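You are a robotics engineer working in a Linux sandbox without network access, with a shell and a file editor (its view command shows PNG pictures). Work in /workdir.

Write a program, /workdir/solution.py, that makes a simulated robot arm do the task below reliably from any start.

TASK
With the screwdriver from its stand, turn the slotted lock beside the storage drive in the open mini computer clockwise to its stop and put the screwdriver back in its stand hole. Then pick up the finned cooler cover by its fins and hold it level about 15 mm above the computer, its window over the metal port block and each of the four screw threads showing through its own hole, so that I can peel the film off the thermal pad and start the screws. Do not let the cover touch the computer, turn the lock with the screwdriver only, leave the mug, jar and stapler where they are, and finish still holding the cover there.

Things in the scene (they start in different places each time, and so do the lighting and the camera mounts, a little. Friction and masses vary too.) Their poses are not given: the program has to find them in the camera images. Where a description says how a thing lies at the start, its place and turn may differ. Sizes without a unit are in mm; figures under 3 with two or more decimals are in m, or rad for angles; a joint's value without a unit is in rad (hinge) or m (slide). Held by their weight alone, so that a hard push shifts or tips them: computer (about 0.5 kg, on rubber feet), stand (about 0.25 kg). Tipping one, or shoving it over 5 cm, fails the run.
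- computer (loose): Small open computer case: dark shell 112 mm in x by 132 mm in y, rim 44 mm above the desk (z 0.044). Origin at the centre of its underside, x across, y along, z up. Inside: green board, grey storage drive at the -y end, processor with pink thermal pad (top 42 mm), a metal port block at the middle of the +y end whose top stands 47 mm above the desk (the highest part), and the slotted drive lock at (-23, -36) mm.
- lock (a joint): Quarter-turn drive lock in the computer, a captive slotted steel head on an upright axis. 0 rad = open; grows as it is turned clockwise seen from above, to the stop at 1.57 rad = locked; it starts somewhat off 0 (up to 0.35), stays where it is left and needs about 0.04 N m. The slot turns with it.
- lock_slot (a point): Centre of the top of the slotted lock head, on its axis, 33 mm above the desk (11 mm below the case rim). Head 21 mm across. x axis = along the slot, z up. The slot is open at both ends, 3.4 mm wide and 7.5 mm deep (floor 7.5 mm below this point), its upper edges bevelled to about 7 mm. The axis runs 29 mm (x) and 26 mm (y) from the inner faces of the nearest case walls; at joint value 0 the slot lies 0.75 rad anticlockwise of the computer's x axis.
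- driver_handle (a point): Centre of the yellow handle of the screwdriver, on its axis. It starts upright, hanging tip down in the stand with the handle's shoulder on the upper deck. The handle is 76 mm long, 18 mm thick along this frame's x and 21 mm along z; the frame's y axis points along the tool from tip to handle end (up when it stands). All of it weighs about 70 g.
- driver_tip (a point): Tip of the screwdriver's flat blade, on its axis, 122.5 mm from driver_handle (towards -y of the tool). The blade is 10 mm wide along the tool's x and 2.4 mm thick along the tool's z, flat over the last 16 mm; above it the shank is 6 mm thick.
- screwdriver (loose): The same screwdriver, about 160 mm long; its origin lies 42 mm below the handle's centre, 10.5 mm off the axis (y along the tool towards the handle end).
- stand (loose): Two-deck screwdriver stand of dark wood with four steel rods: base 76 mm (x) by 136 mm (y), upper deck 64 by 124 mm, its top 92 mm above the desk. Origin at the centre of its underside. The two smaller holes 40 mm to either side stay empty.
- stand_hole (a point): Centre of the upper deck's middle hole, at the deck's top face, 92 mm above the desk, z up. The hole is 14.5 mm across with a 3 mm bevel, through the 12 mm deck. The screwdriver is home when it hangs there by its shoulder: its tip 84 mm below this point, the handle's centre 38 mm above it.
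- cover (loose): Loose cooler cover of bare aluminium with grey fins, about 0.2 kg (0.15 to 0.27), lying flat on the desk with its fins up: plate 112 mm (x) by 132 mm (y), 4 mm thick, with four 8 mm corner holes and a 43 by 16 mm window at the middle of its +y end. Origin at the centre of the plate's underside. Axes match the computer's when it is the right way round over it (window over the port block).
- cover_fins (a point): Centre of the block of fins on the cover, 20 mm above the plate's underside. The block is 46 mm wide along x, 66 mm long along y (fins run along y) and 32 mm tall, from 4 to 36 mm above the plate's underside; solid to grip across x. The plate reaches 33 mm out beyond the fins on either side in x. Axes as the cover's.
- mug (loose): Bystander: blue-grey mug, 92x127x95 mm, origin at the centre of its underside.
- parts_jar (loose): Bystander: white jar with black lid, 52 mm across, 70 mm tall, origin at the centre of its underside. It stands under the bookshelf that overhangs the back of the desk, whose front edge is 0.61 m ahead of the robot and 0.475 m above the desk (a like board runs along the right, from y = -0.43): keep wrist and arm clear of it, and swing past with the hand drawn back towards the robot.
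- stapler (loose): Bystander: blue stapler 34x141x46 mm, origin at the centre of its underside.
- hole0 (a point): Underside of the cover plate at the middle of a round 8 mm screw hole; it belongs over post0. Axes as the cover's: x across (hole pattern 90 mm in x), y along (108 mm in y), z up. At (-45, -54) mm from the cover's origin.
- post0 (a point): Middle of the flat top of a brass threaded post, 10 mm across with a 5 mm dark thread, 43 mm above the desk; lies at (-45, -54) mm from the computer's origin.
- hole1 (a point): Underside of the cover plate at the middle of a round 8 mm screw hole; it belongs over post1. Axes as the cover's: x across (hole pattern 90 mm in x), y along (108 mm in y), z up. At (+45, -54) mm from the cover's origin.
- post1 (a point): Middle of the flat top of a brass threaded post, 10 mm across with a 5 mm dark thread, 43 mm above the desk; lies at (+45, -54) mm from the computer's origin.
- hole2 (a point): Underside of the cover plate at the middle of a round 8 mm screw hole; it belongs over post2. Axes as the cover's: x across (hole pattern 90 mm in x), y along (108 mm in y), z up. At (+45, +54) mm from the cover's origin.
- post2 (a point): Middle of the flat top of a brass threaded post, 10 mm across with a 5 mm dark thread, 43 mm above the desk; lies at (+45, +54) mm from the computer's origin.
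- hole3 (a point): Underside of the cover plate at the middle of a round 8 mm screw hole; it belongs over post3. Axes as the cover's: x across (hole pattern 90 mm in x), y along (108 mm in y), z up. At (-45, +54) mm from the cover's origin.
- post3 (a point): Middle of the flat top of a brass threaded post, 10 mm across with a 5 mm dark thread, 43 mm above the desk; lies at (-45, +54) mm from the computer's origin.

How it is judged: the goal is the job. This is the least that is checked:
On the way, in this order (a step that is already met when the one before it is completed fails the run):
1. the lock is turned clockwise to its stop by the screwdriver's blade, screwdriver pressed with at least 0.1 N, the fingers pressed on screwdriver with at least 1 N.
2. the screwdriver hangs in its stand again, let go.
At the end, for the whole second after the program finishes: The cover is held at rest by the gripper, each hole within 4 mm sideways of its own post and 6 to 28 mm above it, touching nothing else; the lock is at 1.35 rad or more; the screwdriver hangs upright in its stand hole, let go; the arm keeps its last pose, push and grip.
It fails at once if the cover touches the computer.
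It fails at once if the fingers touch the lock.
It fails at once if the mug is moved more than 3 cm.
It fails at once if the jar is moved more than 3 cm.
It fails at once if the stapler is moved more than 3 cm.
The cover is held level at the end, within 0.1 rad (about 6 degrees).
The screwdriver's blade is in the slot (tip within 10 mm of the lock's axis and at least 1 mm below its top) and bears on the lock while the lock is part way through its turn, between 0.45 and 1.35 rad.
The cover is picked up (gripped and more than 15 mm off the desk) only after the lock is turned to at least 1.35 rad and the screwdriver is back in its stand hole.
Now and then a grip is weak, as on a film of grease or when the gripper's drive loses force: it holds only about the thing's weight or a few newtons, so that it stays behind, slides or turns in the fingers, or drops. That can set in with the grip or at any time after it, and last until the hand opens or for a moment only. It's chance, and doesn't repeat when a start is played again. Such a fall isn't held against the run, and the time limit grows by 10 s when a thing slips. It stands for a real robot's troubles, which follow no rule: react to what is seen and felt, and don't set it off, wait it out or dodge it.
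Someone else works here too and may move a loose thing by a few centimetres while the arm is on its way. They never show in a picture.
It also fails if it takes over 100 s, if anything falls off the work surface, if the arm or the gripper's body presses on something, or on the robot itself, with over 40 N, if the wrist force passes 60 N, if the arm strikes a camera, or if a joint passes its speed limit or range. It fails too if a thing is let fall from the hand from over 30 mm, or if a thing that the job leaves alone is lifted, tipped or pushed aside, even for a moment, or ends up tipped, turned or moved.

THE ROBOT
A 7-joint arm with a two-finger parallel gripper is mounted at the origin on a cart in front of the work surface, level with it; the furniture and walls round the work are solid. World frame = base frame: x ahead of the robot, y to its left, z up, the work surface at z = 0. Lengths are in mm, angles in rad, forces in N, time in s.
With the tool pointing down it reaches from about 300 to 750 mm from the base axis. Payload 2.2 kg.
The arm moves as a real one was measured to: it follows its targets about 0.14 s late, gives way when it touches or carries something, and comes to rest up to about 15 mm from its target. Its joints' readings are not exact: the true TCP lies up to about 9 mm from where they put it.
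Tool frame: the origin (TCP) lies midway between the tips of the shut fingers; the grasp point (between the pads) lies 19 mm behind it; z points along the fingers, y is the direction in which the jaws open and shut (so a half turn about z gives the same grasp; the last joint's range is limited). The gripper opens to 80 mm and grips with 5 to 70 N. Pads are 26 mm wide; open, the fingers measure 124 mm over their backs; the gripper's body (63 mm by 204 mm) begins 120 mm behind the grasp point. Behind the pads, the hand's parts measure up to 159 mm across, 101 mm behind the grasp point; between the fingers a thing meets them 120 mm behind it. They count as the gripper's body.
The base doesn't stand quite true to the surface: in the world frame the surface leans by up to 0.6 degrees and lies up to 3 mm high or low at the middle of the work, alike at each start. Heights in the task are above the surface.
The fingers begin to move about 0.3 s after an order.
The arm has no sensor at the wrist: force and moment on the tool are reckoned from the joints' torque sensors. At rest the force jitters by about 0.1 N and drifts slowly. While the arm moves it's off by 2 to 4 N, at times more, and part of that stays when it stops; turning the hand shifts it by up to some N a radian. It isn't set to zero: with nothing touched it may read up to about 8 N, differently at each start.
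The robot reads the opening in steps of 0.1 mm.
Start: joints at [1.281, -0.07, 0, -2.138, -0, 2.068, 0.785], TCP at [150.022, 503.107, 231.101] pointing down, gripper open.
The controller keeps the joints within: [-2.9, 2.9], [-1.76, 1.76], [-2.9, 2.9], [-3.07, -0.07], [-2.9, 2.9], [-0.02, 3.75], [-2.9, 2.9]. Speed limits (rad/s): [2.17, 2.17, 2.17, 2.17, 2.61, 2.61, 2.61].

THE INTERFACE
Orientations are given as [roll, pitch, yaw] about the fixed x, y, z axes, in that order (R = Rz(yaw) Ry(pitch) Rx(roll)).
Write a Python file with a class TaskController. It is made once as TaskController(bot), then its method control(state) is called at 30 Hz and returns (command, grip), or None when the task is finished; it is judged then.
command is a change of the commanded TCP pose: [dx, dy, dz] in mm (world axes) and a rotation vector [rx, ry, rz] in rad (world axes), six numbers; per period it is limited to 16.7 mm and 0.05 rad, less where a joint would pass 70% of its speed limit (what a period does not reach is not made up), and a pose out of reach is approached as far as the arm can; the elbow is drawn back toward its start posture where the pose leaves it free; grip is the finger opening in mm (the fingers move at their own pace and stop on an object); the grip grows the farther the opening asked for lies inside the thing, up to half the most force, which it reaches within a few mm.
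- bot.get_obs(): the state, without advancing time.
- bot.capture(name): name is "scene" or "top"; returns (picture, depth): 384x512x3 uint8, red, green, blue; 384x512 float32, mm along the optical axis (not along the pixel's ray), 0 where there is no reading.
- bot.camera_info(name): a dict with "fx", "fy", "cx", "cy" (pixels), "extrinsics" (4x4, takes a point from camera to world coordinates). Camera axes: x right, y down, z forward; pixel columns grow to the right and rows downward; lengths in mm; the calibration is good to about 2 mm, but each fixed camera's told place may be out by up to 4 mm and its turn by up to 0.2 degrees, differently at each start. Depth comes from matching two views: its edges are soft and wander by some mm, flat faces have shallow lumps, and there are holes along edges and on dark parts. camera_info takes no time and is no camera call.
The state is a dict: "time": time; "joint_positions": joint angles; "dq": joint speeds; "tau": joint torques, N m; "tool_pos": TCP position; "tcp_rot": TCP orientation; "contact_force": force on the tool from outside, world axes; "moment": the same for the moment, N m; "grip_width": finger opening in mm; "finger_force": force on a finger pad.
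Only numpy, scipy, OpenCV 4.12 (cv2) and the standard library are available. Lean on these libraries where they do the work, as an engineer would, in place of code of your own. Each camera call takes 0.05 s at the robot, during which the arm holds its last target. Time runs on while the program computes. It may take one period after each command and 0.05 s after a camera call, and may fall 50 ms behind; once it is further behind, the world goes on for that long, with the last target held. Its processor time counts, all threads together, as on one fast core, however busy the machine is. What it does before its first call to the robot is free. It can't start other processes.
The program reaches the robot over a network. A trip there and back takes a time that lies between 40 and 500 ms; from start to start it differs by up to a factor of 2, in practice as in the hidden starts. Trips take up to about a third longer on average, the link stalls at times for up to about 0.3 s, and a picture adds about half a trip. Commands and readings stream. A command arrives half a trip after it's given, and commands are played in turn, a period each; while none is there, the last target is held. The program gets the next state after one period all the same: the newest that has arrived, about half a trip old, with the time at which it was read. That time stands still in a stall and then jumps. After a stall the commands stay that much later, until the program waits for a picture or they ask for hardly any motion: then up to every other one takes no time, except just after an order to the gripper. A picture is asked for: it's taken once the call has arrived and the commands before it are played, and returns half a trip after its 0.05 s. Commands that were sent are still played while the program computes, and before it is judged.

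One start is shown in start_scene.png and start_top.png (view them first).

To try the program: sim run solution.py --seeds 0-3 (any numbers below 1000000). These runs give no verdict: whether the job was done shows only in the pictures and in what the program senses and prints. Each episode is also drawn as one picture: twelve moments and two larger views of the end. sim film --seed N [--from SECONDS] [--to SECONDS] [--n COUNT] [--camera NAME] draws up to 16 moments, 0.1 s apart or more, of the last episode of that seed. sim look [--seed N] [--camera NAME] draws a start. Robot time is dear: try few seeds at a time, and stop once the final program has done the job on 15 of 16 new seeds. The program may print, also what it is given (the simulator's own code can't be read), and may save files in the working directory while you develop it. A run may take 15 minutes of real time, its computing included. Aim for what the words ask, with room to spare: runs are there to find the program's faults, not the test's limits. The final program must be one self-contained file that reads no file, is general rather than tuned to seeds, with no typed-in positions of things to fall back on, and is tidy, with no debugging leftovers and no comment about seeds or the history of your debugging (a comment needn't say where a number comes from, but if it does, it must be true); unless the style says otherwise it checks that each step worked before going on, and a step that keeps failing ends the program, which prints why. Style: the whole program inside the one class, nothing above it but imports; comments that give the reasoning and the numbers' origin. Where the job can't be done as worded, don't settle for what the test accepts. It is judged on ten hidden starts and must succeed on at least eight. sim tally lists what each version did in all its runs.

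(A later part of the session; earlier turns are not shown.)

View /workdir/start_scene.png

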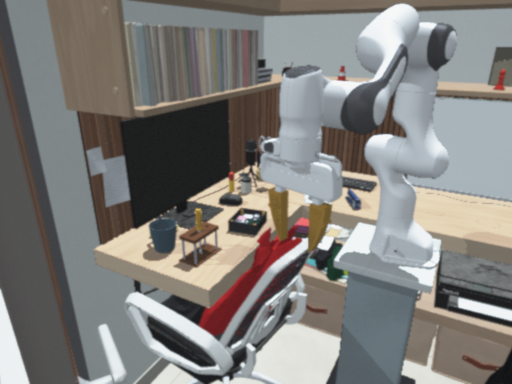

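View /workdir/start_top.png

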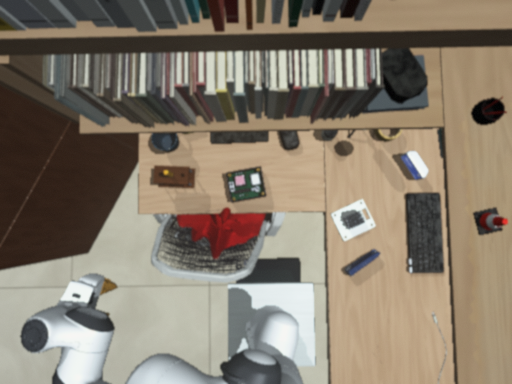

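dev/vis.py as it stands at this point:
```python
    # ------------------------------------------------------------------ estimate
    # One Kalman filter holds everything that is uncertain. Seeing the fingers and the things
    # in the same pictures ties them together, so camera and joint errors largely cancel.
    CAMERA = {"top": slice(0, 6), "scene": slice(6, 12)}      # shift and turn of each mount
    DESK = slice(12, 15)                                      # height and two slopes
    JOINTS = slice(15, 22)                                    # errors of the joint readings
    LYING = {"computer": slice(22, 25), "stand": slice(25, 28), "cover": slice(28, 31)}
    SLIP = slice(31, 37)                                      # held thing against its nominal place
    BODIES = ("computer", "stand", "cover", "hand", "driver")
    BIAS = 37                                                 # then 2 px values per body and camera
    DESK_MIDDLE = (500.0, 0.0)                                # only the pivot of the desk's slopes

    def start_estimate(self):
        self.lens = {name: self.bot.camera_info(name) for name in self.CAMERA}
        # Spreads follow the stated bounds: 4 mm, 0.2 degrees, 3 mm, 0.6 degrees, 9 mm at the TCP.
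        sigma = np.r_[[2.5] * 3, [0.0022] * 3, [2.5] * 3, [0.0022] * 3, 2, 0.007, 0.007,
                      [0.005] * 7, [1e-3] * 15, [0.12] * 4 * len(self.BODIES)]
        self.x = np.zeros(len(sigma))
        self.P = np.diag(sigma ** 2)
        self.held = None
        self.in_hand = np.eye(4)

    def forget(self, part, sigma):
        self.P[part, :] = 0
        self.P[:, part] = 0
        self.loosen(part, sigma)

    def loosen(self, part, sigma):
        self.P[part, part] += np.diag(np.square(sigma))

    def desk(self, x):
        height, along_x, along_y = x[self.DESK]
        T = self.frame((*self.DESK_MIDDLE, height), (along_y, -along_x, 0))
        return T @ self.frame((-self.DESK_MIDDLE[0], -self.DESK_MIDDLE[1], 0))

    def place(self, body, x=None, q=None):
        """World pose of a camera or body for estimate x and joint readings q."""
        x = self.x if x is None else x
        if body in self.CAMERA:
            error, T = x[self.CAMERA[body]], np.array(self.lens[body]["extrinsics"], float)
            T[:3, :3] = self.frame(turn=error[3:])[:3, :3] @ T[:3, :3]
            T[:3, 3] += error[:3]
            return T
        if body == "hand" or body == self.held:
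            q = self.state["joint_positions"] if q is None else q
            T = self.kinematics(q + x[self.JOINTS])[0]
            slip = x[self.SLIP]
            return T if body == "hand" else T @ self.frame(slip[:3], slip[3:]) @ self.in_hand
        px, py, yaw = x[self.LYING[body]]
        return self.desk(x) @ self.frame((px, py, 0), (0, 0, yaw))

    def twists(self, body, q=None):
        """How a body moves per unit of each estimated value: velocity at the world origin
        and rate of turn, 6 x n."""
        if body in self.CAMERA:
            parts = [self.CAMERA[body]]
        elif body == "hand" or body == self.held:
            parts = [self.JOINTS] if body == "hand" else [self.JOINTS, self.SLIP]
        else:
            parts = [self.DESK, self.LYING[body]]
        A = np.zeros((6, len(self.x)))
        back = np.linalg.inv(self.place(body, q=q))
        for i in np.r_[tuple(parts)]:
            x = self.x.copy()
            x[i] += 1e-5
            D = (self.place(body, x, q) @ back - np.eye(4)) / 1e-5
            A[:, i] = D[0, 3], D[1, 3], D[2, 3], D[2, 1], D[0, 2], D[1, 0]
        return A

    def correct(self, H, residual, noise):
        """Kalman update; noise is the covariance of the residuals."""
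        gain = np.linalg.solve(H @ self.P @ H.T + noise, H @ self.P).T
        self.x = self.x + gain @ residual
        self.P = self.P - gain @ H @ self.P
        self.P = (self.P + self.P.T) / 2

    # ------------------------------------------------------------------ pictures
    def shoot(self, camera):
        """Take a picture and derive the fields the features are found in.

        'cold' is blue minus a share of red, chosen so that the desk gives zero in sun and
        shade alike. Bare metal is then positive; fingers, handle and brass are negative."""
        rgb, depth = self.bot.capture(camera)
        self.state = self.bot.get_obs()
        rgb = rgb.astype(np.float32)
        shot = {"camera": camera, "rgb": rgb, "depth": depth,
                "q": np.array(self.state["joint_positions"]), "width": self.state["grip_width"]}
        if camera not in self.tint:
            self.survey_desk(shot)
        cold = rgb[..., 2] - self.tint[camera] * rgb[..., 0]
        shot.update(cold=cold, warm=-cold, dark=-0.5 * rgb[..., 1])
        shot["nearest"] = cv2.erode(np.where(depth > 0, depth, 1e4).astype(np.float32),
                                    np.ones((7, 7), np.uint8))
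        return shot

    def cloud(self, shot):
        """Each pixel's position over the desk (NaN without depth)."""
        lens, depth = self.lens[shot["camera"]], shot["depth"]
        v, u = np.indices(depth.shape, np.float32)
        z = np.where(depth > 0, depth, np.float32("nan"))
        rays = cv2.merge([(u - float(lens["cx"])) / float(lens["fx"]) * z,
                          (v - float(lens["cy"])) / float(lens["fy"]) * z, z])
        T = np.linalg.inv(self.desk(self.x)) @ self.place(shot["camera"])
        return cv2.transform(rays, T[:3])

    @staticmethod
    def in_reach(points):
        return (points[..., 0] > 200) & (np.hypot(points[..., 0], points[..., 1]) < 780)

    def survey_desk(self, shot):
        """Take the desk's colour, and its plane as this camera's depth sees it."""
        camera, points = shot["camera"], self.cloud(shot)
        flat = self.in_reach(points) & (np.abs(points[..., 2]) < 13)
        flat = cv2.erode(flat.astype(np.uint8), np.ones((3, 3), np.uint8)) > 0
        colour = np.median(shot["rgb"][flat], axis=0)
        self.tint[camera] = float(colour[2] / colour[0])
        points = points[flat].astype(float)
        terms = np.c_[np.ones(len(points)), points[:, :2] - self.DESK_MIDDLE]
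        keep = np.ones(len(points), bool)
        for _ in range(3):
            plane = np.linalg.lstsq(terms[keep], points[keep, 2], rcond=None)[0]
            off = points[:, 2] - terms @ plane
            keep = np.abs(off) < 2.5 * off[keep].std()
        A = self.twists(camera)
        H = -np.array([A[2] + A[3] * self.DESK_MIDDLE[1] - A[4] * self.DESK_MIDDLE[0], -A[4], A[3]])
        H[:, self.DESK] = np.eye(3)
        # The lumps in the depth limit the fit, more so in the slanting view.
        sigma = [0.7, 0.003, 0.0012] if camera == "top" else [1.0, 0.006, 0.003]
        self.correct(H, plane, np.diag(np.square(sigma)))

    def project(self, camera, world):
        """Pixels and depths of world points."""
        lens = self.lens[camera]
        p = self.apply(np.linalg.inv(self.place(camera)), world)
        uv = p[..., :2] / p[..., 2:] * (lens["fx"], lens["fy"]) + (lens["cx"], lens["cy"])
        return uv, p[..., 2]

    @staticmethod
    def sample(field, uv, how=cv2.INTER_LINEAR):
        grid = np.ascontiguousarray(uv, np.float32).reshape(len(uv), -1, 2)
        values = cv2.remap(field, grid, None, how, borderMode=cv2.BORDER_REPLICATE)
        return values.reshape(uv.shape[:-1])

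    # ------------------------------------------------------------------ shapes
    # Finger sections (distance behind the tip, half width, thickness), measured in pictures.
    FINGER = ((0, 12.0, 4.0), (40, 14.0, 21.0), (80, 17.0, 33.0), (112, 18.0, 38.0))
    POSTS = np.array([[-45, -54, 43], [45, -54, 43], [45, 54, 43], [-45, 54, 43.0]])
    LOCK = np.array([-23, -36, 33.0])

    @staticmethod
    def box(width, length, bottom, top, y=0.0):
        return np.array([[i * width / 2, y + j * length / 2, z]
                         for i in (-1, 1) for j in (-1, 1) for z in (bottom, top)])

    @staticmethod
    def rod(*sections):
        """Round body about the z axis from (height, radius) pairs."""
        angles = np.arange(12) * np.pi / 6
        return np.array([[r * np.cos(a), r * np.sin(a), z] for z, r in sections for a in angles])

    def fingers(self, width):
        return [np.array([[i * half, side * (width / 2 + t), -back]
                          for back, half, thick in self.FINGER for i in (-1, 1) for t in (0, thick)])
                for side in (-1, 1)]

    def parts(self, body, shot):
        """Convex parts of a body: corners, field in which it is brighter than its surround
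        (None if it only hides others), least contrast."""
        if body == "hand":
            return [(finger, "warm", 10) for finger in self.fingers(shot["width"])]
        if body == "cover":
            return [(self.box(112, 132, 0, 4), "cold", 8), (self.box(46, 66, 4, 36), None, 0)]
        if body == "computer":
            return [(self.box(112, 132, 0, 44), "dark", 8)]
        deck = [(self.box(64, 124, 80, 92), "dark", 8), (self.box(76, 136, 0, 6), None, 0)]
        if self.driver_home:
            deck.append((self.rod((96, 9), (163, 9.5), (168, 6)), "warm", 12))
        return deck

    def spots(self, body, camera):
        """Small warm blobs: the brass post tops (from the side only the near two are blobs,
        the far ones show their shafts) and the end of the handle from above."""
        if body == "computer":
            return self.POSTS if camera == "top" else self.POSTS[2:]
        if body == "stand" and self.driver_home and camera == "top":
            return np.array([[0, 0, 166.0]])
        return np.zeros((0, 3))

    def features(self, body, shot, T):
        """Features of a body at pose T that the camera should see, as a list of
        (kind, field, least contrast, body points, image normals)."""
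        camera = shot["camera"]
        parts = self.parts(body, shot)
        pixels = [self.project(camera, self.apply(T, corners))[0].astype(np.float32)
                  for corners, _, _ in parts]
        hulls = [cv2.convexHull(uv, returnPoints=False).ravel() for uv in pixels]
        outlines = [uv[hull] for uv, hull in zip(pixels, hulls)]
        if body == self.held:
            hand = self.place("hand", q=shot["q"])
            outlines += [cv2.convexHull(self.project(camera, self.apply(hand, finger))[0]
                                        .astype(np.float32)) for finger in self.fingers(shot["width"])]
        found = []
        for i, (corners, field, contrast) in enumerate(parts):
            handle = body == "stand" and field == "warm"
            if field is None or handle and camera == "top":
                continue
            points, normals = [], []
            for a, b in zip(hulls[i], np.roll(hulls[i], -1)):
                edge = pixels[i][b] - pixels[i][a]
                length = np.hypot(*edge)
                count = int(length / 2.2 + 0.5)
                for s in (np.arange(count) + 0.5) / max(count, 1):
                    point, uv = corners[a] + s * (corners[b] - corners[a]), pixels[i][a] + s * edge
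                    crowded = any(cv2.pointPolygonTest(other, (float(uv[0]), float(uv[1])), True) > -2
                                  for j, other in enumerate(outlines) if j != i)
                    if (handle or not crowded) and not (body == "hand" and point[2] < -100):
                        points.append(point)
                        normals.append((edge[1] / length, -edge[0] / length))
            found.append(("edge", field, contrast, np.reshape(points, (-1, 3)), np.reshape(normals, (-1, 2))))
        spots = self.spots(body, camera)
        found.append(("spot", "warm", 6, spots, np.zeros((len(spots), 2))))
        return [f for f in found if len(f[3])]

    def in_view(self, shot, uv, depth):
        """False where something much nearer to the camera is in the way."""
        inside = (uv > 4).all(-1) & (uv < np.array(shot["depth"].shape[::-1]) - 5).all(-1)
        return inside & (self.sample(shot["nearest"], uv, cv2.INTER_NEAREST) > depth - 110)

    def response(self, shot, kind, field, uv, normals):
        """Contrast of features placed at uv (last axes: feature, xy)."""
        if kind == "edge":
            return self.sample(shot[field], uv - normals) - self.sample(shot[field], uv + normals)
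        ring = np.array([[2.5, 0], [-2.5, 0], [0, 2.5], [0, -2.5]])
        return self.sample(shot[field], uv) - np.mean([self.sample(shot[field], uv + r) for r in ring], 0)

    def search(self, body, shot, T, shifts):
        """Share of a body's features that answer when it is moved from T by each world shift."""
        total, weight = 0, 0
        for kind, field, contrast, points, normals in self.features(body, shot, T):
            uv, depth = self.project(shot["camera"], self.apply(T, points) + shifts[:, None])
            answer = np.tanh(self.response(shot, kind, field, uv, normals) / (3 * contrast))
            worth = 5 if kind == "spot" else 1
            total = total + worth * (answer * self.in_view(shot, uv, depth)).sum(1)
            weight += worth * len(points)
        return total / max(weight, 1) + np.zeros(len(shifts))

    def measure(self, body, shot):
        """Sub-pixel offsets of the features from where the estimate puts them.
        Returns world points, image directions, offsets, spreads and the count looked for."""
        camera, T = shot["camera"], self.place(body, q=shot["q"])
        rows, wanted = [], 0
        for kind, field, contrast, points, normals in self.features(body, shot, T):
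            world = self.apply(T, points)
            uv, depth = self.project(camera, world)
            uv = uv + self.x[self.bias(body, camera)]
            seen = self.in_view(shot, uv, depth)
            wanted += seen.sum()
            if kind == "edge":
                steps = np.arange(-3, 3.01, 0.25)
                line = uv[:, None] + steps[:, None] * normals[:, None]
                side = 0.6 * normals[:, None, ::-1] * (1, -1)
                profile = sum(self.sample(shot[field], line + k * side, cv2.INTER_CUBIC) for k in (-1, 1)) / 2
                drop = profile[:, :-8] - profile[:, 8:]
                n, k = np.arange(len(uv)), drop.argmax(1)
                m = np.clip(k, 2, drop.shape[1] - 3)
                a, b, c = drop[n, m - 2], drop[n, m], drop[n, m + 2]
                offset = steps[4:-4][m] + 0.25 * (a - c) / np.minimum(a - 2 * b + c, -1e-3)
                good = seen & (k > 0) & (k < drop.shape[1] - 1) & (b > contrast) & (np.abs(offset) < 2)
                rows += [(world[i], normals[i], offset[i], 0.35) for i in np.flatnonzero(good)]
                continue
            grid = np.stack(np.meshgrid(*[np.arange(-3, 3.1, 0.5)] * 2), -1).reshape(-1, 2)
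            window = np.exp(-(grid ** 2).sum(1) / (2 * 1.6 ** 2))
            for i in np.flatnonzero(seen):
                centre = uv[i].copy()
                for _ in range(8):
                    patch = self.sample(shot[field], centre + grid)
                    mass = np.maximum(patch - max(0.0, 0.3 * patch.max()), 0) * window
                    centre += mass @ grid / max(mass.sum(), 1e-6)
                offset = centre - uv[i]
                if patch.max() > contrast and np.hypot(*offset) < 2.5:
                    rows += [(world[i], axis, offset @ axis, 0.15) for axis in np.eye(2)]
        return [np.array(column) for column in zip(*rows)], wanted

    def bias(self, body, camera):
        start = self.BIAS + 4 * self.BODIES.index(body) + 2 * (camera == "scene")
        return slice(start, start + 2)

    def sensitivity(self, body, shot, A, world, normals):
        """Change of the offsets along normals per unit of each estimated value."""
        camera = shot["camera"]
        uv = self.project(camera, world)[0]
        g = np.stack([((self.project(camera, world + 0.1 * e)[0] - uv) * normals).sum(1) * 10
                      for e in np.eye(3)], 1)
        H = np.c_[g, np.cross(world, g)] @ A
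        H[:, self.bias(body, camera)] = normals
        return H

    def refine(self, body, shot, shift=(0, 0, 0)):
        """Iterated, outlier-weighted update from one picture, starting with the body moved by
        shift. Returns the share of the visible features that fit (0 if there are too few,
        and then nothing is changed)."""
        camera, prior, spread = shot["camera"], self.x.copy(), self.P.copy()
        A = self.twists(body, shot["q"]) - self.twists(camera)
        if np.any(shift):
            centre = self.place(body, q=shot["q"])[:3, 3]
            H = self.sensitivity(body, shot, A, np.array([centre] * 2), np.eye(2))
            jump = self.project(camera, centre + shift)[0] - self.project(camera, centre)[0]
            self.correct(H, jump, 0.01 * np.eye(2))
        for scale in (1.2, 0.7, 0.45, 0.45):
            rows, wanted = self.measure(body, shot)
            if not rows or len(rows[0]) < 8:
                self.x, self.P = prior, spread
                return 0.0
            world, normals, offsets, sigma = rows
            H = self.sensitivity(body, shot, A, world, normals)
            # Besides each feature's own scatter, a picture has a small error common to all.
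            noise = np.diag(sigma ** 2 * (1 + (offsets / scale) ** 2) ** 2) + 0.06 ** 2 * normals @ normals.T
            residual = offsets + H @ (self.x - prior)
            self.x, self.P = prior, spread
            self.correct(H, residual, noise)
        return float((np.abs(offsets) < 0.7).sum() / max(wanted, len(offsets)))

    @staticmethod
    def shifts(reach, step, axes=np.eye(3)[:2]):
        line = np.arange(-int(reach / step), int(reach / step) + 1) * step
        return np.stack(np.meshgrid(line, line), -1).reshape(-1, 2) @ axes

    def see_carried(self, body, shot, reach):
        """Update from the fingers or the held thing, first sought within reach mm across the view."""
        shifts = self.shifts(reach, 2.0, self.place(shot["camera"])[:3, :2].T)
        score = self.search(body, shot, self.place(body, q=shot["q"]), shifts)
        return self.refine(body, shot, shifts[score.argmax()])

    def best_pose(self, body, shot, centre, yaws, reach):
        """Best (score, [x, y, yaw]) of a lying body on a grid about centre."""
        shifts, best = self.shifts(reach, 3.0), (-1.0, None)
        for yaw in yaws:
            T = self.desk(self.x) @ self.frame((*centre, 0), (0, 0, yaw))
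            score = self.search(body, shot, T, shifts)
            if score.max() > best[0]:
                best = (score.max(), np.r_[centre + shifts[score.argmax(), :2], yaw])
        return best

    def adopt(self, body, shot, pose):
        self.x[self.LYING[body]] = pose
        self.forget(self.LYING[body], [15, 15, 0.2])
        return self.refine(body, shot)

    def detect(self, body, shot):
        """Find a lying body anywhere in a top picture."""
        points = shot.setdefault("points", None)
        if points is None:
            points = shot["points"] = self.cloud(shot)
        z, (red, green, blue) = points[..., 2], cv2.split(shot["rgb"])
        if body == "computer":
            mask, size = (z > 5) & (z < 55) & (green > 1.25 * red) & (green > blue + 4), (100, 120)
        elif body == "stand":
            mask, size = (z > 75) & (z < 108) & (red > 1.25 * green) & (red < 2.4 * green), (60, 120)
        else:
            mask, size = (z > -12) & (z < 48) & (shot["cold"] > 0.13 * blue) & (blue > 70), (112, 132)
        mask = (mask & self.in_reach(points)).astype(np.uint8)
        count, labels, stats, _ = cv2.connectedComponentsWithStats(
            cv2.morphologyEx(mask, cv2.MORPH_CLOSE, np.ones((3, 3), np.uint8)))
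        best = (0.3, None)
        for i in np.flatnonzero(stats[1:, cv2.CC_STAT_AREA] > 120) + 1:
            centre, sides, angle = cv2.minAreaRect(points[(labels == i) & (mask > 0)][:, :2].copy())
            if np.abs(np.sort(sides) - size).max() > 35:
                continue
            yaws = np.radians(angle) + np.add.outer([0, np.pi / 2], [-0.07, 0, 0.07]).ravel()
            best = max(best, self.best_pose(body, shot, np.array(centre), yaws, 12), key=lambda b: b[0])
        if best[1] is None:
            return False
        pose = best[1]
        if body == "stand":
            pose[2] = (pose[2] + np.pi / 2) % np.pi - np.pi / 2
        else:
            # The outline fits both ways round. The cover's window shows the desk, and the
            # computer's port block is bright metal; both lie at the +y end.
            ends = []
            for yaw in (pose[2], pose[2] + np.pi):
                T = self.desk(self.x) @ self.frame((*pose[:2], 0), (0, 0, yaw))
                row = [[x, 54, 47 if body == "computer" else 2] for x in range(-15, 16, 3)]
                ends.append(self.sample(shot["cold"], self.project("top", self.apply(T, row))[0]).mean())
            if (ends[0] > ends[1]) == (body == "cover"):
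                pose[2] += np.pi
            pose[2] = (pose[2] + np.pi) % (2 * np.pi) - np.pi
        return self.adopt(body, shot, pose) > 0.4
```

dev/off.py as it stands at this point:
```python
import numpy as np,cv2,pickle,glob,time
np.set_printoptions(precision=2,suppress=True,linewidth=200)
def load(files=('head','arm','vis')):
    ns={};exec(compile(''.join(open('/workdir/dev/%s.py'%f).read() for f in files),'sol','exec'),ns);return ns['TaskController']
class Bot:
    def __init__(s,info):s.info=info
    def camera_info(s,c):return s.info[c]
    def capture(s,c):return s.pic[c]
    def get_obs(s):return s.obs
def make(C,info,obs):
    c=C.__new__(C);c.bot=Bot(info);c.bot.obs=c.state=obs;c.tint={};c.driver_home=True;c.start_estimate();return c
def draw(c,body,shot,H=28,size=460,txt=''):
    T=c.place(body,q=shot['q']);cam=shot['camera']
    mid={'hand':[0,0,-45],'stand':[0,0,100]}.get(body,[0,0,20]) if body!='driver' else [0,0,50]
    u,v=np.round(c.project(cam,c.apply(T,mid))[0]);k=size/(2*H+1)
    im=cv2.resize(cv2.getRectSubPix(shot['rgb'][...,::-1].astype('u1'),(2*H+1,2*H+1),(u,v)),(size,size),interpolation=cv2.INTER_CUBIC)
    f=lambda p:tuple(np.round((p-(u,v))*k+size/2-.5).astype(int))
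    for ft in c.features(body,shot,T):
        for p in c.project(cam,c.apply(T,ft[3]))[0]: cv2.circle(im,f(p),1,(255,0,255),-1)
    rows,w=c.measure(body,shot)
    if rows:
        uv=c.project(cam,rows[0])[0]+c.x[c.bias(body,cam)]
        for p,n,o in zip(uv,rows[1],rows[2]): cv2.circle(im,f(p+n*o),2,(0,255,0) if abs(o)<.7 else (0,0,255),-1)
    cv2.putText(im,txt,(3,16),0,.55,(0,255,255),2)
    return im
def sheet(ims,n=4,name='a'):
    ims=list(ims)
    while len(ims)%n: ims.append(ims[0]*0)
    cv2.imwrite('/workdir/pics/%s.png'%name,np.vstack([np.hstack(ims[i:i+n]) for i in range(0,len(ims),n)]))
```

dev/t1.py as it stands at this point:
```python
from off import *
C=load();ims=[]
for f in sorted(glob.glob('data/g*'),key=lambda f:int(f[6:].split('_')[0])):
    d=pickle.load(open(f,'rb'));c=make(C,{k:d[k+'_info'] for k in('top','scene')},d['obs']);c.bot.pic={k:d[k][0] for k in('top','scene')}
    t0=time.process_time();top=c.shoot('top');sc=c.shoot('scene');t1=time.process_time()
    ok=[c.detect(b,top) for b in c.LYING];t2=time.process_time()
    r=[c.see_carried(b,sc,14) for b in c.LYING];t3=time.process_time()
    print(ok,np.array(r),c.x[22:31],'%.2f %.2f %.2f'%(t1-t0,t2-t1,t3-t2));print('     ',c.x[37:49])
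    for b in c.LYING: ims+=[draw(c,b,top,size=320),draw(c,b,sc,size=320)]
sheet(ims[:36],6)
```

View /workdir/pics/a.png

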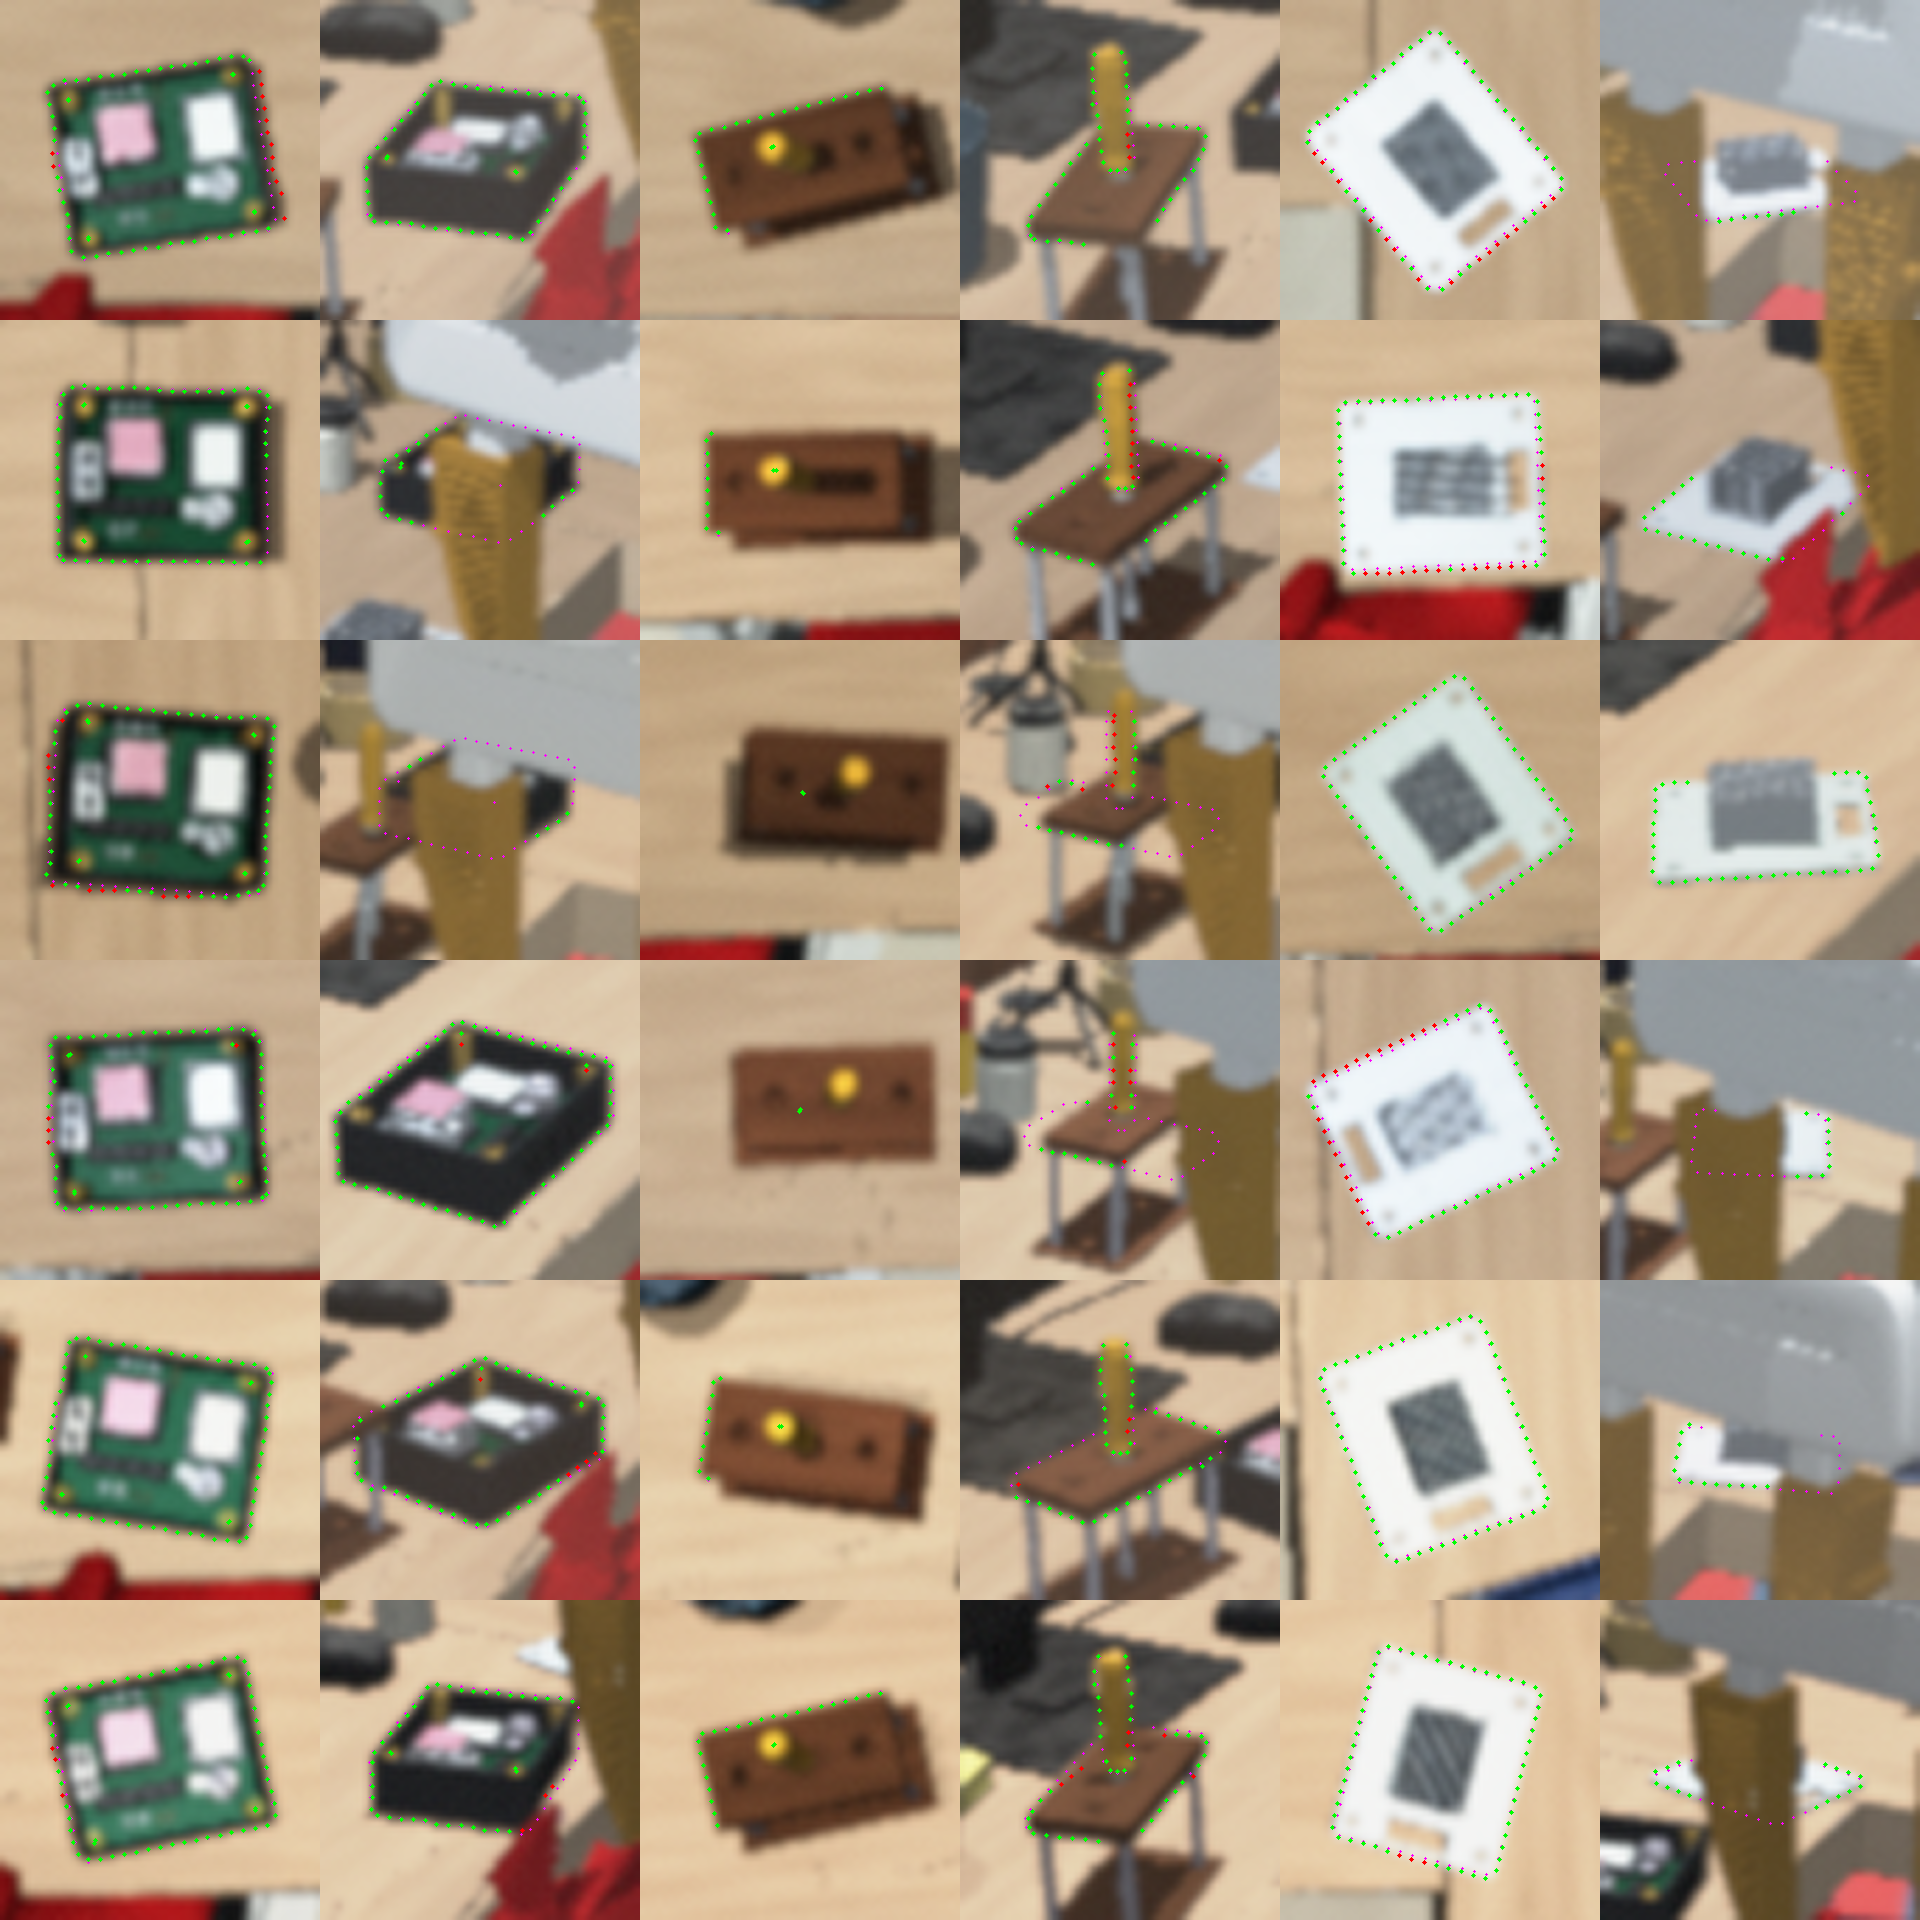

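```bash
cd /workdir; python3 - <<'E'
import re
s=open('dev/vis.py').read()
def rep(a,b):
    global s
    assert a in s,a
    s=s.replace(a,b)
rep("# then 2 px values per body and camera","# then per body and camera: u, v, swelling")
rep("[0.12] * 4 * len(self.BODIES)]","[0.12, 0.12, 0.25] * 2 * len(self.BODIES)]")
rep("""start = self.BIAS + 4 * self.BODIES.index(body) + 2 * (camera == "scene")
        return slice(start, start + 2)""","""start = self.BIAS + 6 * self.BODIES.index(body) + 3 * (camera == "scene")
        return slice(start, start + 3)""")
rep("dark=-0.5 * rgb[..., 1])","dark=-0.5 * rgb[..., 1],\n                    pink=rgb[..., 0] - rgb[..., 1])")
rep("""            return [(self.box(112, 132, 0, 44), "dark", 8)]
        deck = [(self.box(64, 124, 80, 92), "dark", 8), (self.box(76, 136, 0, 6), None, 0)]
""","""            return [(self.box(112, 132, 0, 44), "dark", 8)]
        if shot["camera"] == "top":
            deck = [(self.box(64, 124, 92, 92), "warm", 4), (self.box(76, 136, 6, 6), "warm", 4)]
        else:
            deck = [(self.box(64, 124, 80, 92), "dark", 8), (self.box(76, 136, 0, 6), None, 0)]
""")
rep('''handle = body == "stand" and field == "warm"''','''handle = body == "stand" and i == 2''')
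rep("True) > -2\n","True) > -margin\n")
rep("        found = []\n","        margin = 0 if (body, camera) == (\"stand\", \"top\") else 2\n        found = []\n")
rep("""            uv = uv + self.x[self.bias(body, camera)]
""","""            du, dv, swelling = self.x[self.bias(body, camera)]
            uv = uv + (du, dv) + swelling * normals
""")
rep("rows += [(world[i], normals[i], offset[i], 0.35) for i in np.flatnonzero(good)]","""sigma = 0.7 if (body, camera) == ("computer", "top") else 0.35    # its shadow adjoins
                rows += [(world[i], normals[i], offset[i], sigma, 1.0) for i in np.flatnonzero(good)]""")
rep("offset @ axis, 0.15)","offset @ axis, 0.15, 0.0)")
rep("def sensitivity(self, body, shot, A, world, normals):","def sensitivity(self, body, shot, A, world, normals, is_edge):")
rep("H[:, self.bias(body, camera)] = normals","H[:, self.bias(body, camera)] = np.c_[normals, is_edge]")
rep("np.eye(2))\n            jump","np.eye(2), np.zeros(2))\n            jump")
rep("world, normals, offsets, sigma = rows","world, normals, offsets, sigma, is_edge = rows")
rep("A, world, normals)\n            # B","A, world, normals, is_edge)\n            # B")
rep(""" ** 2) + 0.06 ** 2 * normals @ normals.T
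""",""" ** 2)
            noise += 0.06 ** 2 * normals @ normals.T + 0.15 ** 2 * np.outer(is_edge, is_edge)
""")
rep("""and the
            # computer's port block is bright metal; both lie at the +y end.""","""and the
            # computer's pad is pink; both lie towards the +y end.""")
rep("""                row = [[x, 54, 47 if body == "computer" else 2] for x in range(-15, 16, 3)]
                ends.append(self.sample(shot["cold"], self.project("top", self.apply(T, row))[0]).mean())
            if (ends[0] > ends[1]) == (body == "cover"):""","""                field, y, z = ("pink", 22, 42) if body == "computer" else ("warm", 54, 2)
                row = self.apply(T, [[x, y, z] for x in range(-15, 16, 3)])
                ends.append(self.sample(shot[field], self.project("top", row)[0]).mean())
            if ends[1] > ends[0]:""")
open('dev/vis.py','w').write(s)
s=open('dev/off.py').read()
rep("+c.x[c.bias(body,cam)]","+c.x[c.bias(body,cam)][:2]+c.x[c.bias(body,cam)][2]*rows[1]*rows[4][:,None]")
open('dev/off.py','w').write(s)
E
sed -i "s/print('     ',c.x\[37:49\])/print('     ',c.x[37:55])/; s/ims\[:36\]/ims[36:]/" dev/t1.py
cat >> dev/t1.py <<'E'
acc=[]
for f in sorted(glob.glob('data/g*')):
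    d=pickle.load(open(f,'rb'));c=make(C,{k:d[k+'_info'] for k in('top','scene')},d['obs']);c.bot.pic={k:d[k][0] for k in('top','scene')}
    top=c.shoot('top')
    if not c.detect('computer',top): continue
    T=c.place('computer');g=np.stack(np.meshgrid(np.arange(70,-70,-.5),np.arange(60,-60,-.5)),-1)[...,::-1]
    def rect(z,fld): return c.sample(fld,c.project('top',c.apply(T,np.dstack([g,np.full(g.shape[:2],z)])))[0],cv2.INTER_CUBIC)
    p=rect(42,top['pink']);m=(abs(g[...,0]-12)<27)&(abs(g[...,1]-22)<27);w=np.clip((p-0)/20,0,1)*m
    print(c.x[22:25],'pad',(g*w[...,None]).sum((0,1))/w.sum(),np.sqrt(w.sum()/4))
    acc.append(np.dstack([rect(33,np.ascontiguousarray(top['rgb'][...,k])) for k in(2,1,0)]).clip(0,255).astype('u1'))
sheet([cv2.resize(a,None,fx=1.6,fy=1.6) for a in acc],4,'b')
E
OMP_NUM_THREADS=1 python3 dev/t1.py
```

View /workdir/pics/b.png

```text
[True, True, True] [1. 1. 0.] [ 504.58  100.18    0.16  511.24  349.66    0.25  443.09 -251.62    2.26] 0.07 0.29 0.09
      [ 0.01 -0.02 -0.01  0.01  0.06 -0.22  0.    0.01 -0.11  0.   -0.   -0.12 -0.    0.    0.33  0.    0.    0.  ]
[True, True, True] [1.   0.98 0.72] [ 542.93 -220.25   -0.04  498.38  334.3    -0.01  481.21   77.99   -3.13] 0.06 0.23 0.10
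      [-0.03 -0.03 -0.1   0.04 -0.03 -0.05  0.04  0.   -0.12 -0.01  0.06 -0.22  0.02  0.02  0.37 -0.03  0.03  0.13]
[True, True, True] [0.   0.97 1.  ] [ 533.26 -287.01   -0.1   503.75  -27.85   -0.08  511.2   303.16    2.17] 0.05 0.25 0.08
      [-0.    0.   -0.01  0.    0.    0.    0.04 -0.02 -0.22 -0.01  0.11 -0.2  -0.03  0.02  0.14 -0.   -0.06  0.04]
[True, True, True] [1.   0.87 1.  ] [ 514.31  326.3     0.05  526.25  -32.42    0.01  528.39 -288.75    0.41] 0.05 0.26 0.09
      [ 0.08  0.06 -0.06 -0.09  0.04 -0.27 -0.01 -0.   -0.2   0.01 -0.06 -0.17 -0.04 -0.05  0.39  0.08 -0.05  0.09]
[True, True, True] [0.89 0.78 1.  ] [ 500.9   115.34   -0.19  549.63  277.44   -0.17  399.42 -299.61    1.88] 0.05 0.20 0.09
      [-0.   -0.03  0.02  0.02  0.03 -0.23  0.03  0.01 -0.1  -0.02  0.03 -0.12 -0.01  0.02  0.19 -0.02 -0.06  0.02]
[True, True, True] [0.91 0.83 1.  ] [ 500.74   50.33    0.18  553.32  339.82    0.22  501.24 -205.55    1.28] 0.05 0.26 0.10
      [ 0.05 -0.01 -0.01 -0.02  0.14 -0.15 -0.01 -0.01 -0.08  0.01  0.01 -0.15 -0.03  0.02  0.25 -0.01 -0.1   0.11]
[True, True, True] [0. 1. 1.] [ 526.57 -347.7     0.24  514.83  275.69    0.2   500.11  -40.97   -1.55] 0.06 0.27 0.08
      [ 0.   -0.   -0.08  0.    0.    0.    0.02 -0.01 -0.08 -0.    0.03 -0.15 -0.01  0.01  0.13 -0.01 -0.05  0.09]
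[True, True, True] [0.97 0.92 1.  ] [ 497.68  314.77    0.23  487.5   120.97   -0.09  480.33 -221.11    3.13] 0.05 0.24 0.10
      [ 0.03  0.05 -0.04 -0.06  0.   -0.27 -0.   -0.06 -0.27  0.04  0.07 -0.2  -0.01 -0.02  0.19  0.02 -0.01  0.13]
[True, True, True] [1. 1. 1.] [ 514.4  -230.15   -0.09  479.04   -0.9     0.04  518.67  309.74   -0.18] 0.05 0.27 0.09
      [ 0.01  0.04 -0.13 -0.05 -0.02 -0.25  0.01 -0.07 -0.1   0.06  0.1  -0.06 -0.01  0.03  0.32 -0.02 -0.05  0.17]
[True, True, True] [0.   0.84 1.  ] [ 444.85 -304.19    0.14  551.9    91.98   -0.27  526.37  287.28    1.32] 0.05 0.28 0.09
      [ 0.   -0.   -0.13  0.    0.    0.    0.04  0.01 -0.15 -0.03  0.08 -0.16 -0.04 -0.03  0.26  0.03 -0.04  0.14]
[False, True, True] [0.33 0.   0.97] [   0.     -0.      0.    492.59 -256.46   -0.26  507.88  118.74    1.46] 0.05 0.20 0.09
      [ 0.    0.    0.   -0.01 -0.02  0.02 -0.   -0.01 -0.11  0.    0.    0.   -0.   -0.01  0.44  0.01  0.01  0.19]
[True, True, True] [0.89 1.   1.  ] [ 496.77 -241.14    0.08  511.13  298.86    0.05  514.67  -20.13   -3.15] 0.06 0.18 0.05
      [-0.01  0.    0.    0.01 -0.03 -0.13  0.01 -0.   -0.19 -0.    0.02 -0.16  0.02  0.    0.28 -0.01  0.03  0.04]
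[508.62 100.39   0.16] pad [17.78 20.25] 35.241028
[ 495.02 -241.13    0.08] pad [17.93 18.91] 36.025352
[ 545.67 -222.83   -0.04] pad [18.16 19.88] 36.13894
[ 532.16 -287.6    -0.1 ] pad [17.97 19.09] 35.035706
[509.66 325.65   0.04] pad [18.44 19.85] 34.278713
[498.53 116.58  -0.19] pad [17.56 19.81] 34.558823
[499.58  48.31   0.18] pad [17.54 19.86] 33.782948
[ 523.6  -347.14    0.24] pad [17.48 20.01] 34.91221
[500.21 312.42   0.23] pad [17.96 20.01] 34.56035
[ 512.76 -231.42   -0.09] pad [17.72 19.66] 35.27556
[ 447.38 -303.64    0.14] pad [17.66 19.8 ] 35.411015
```

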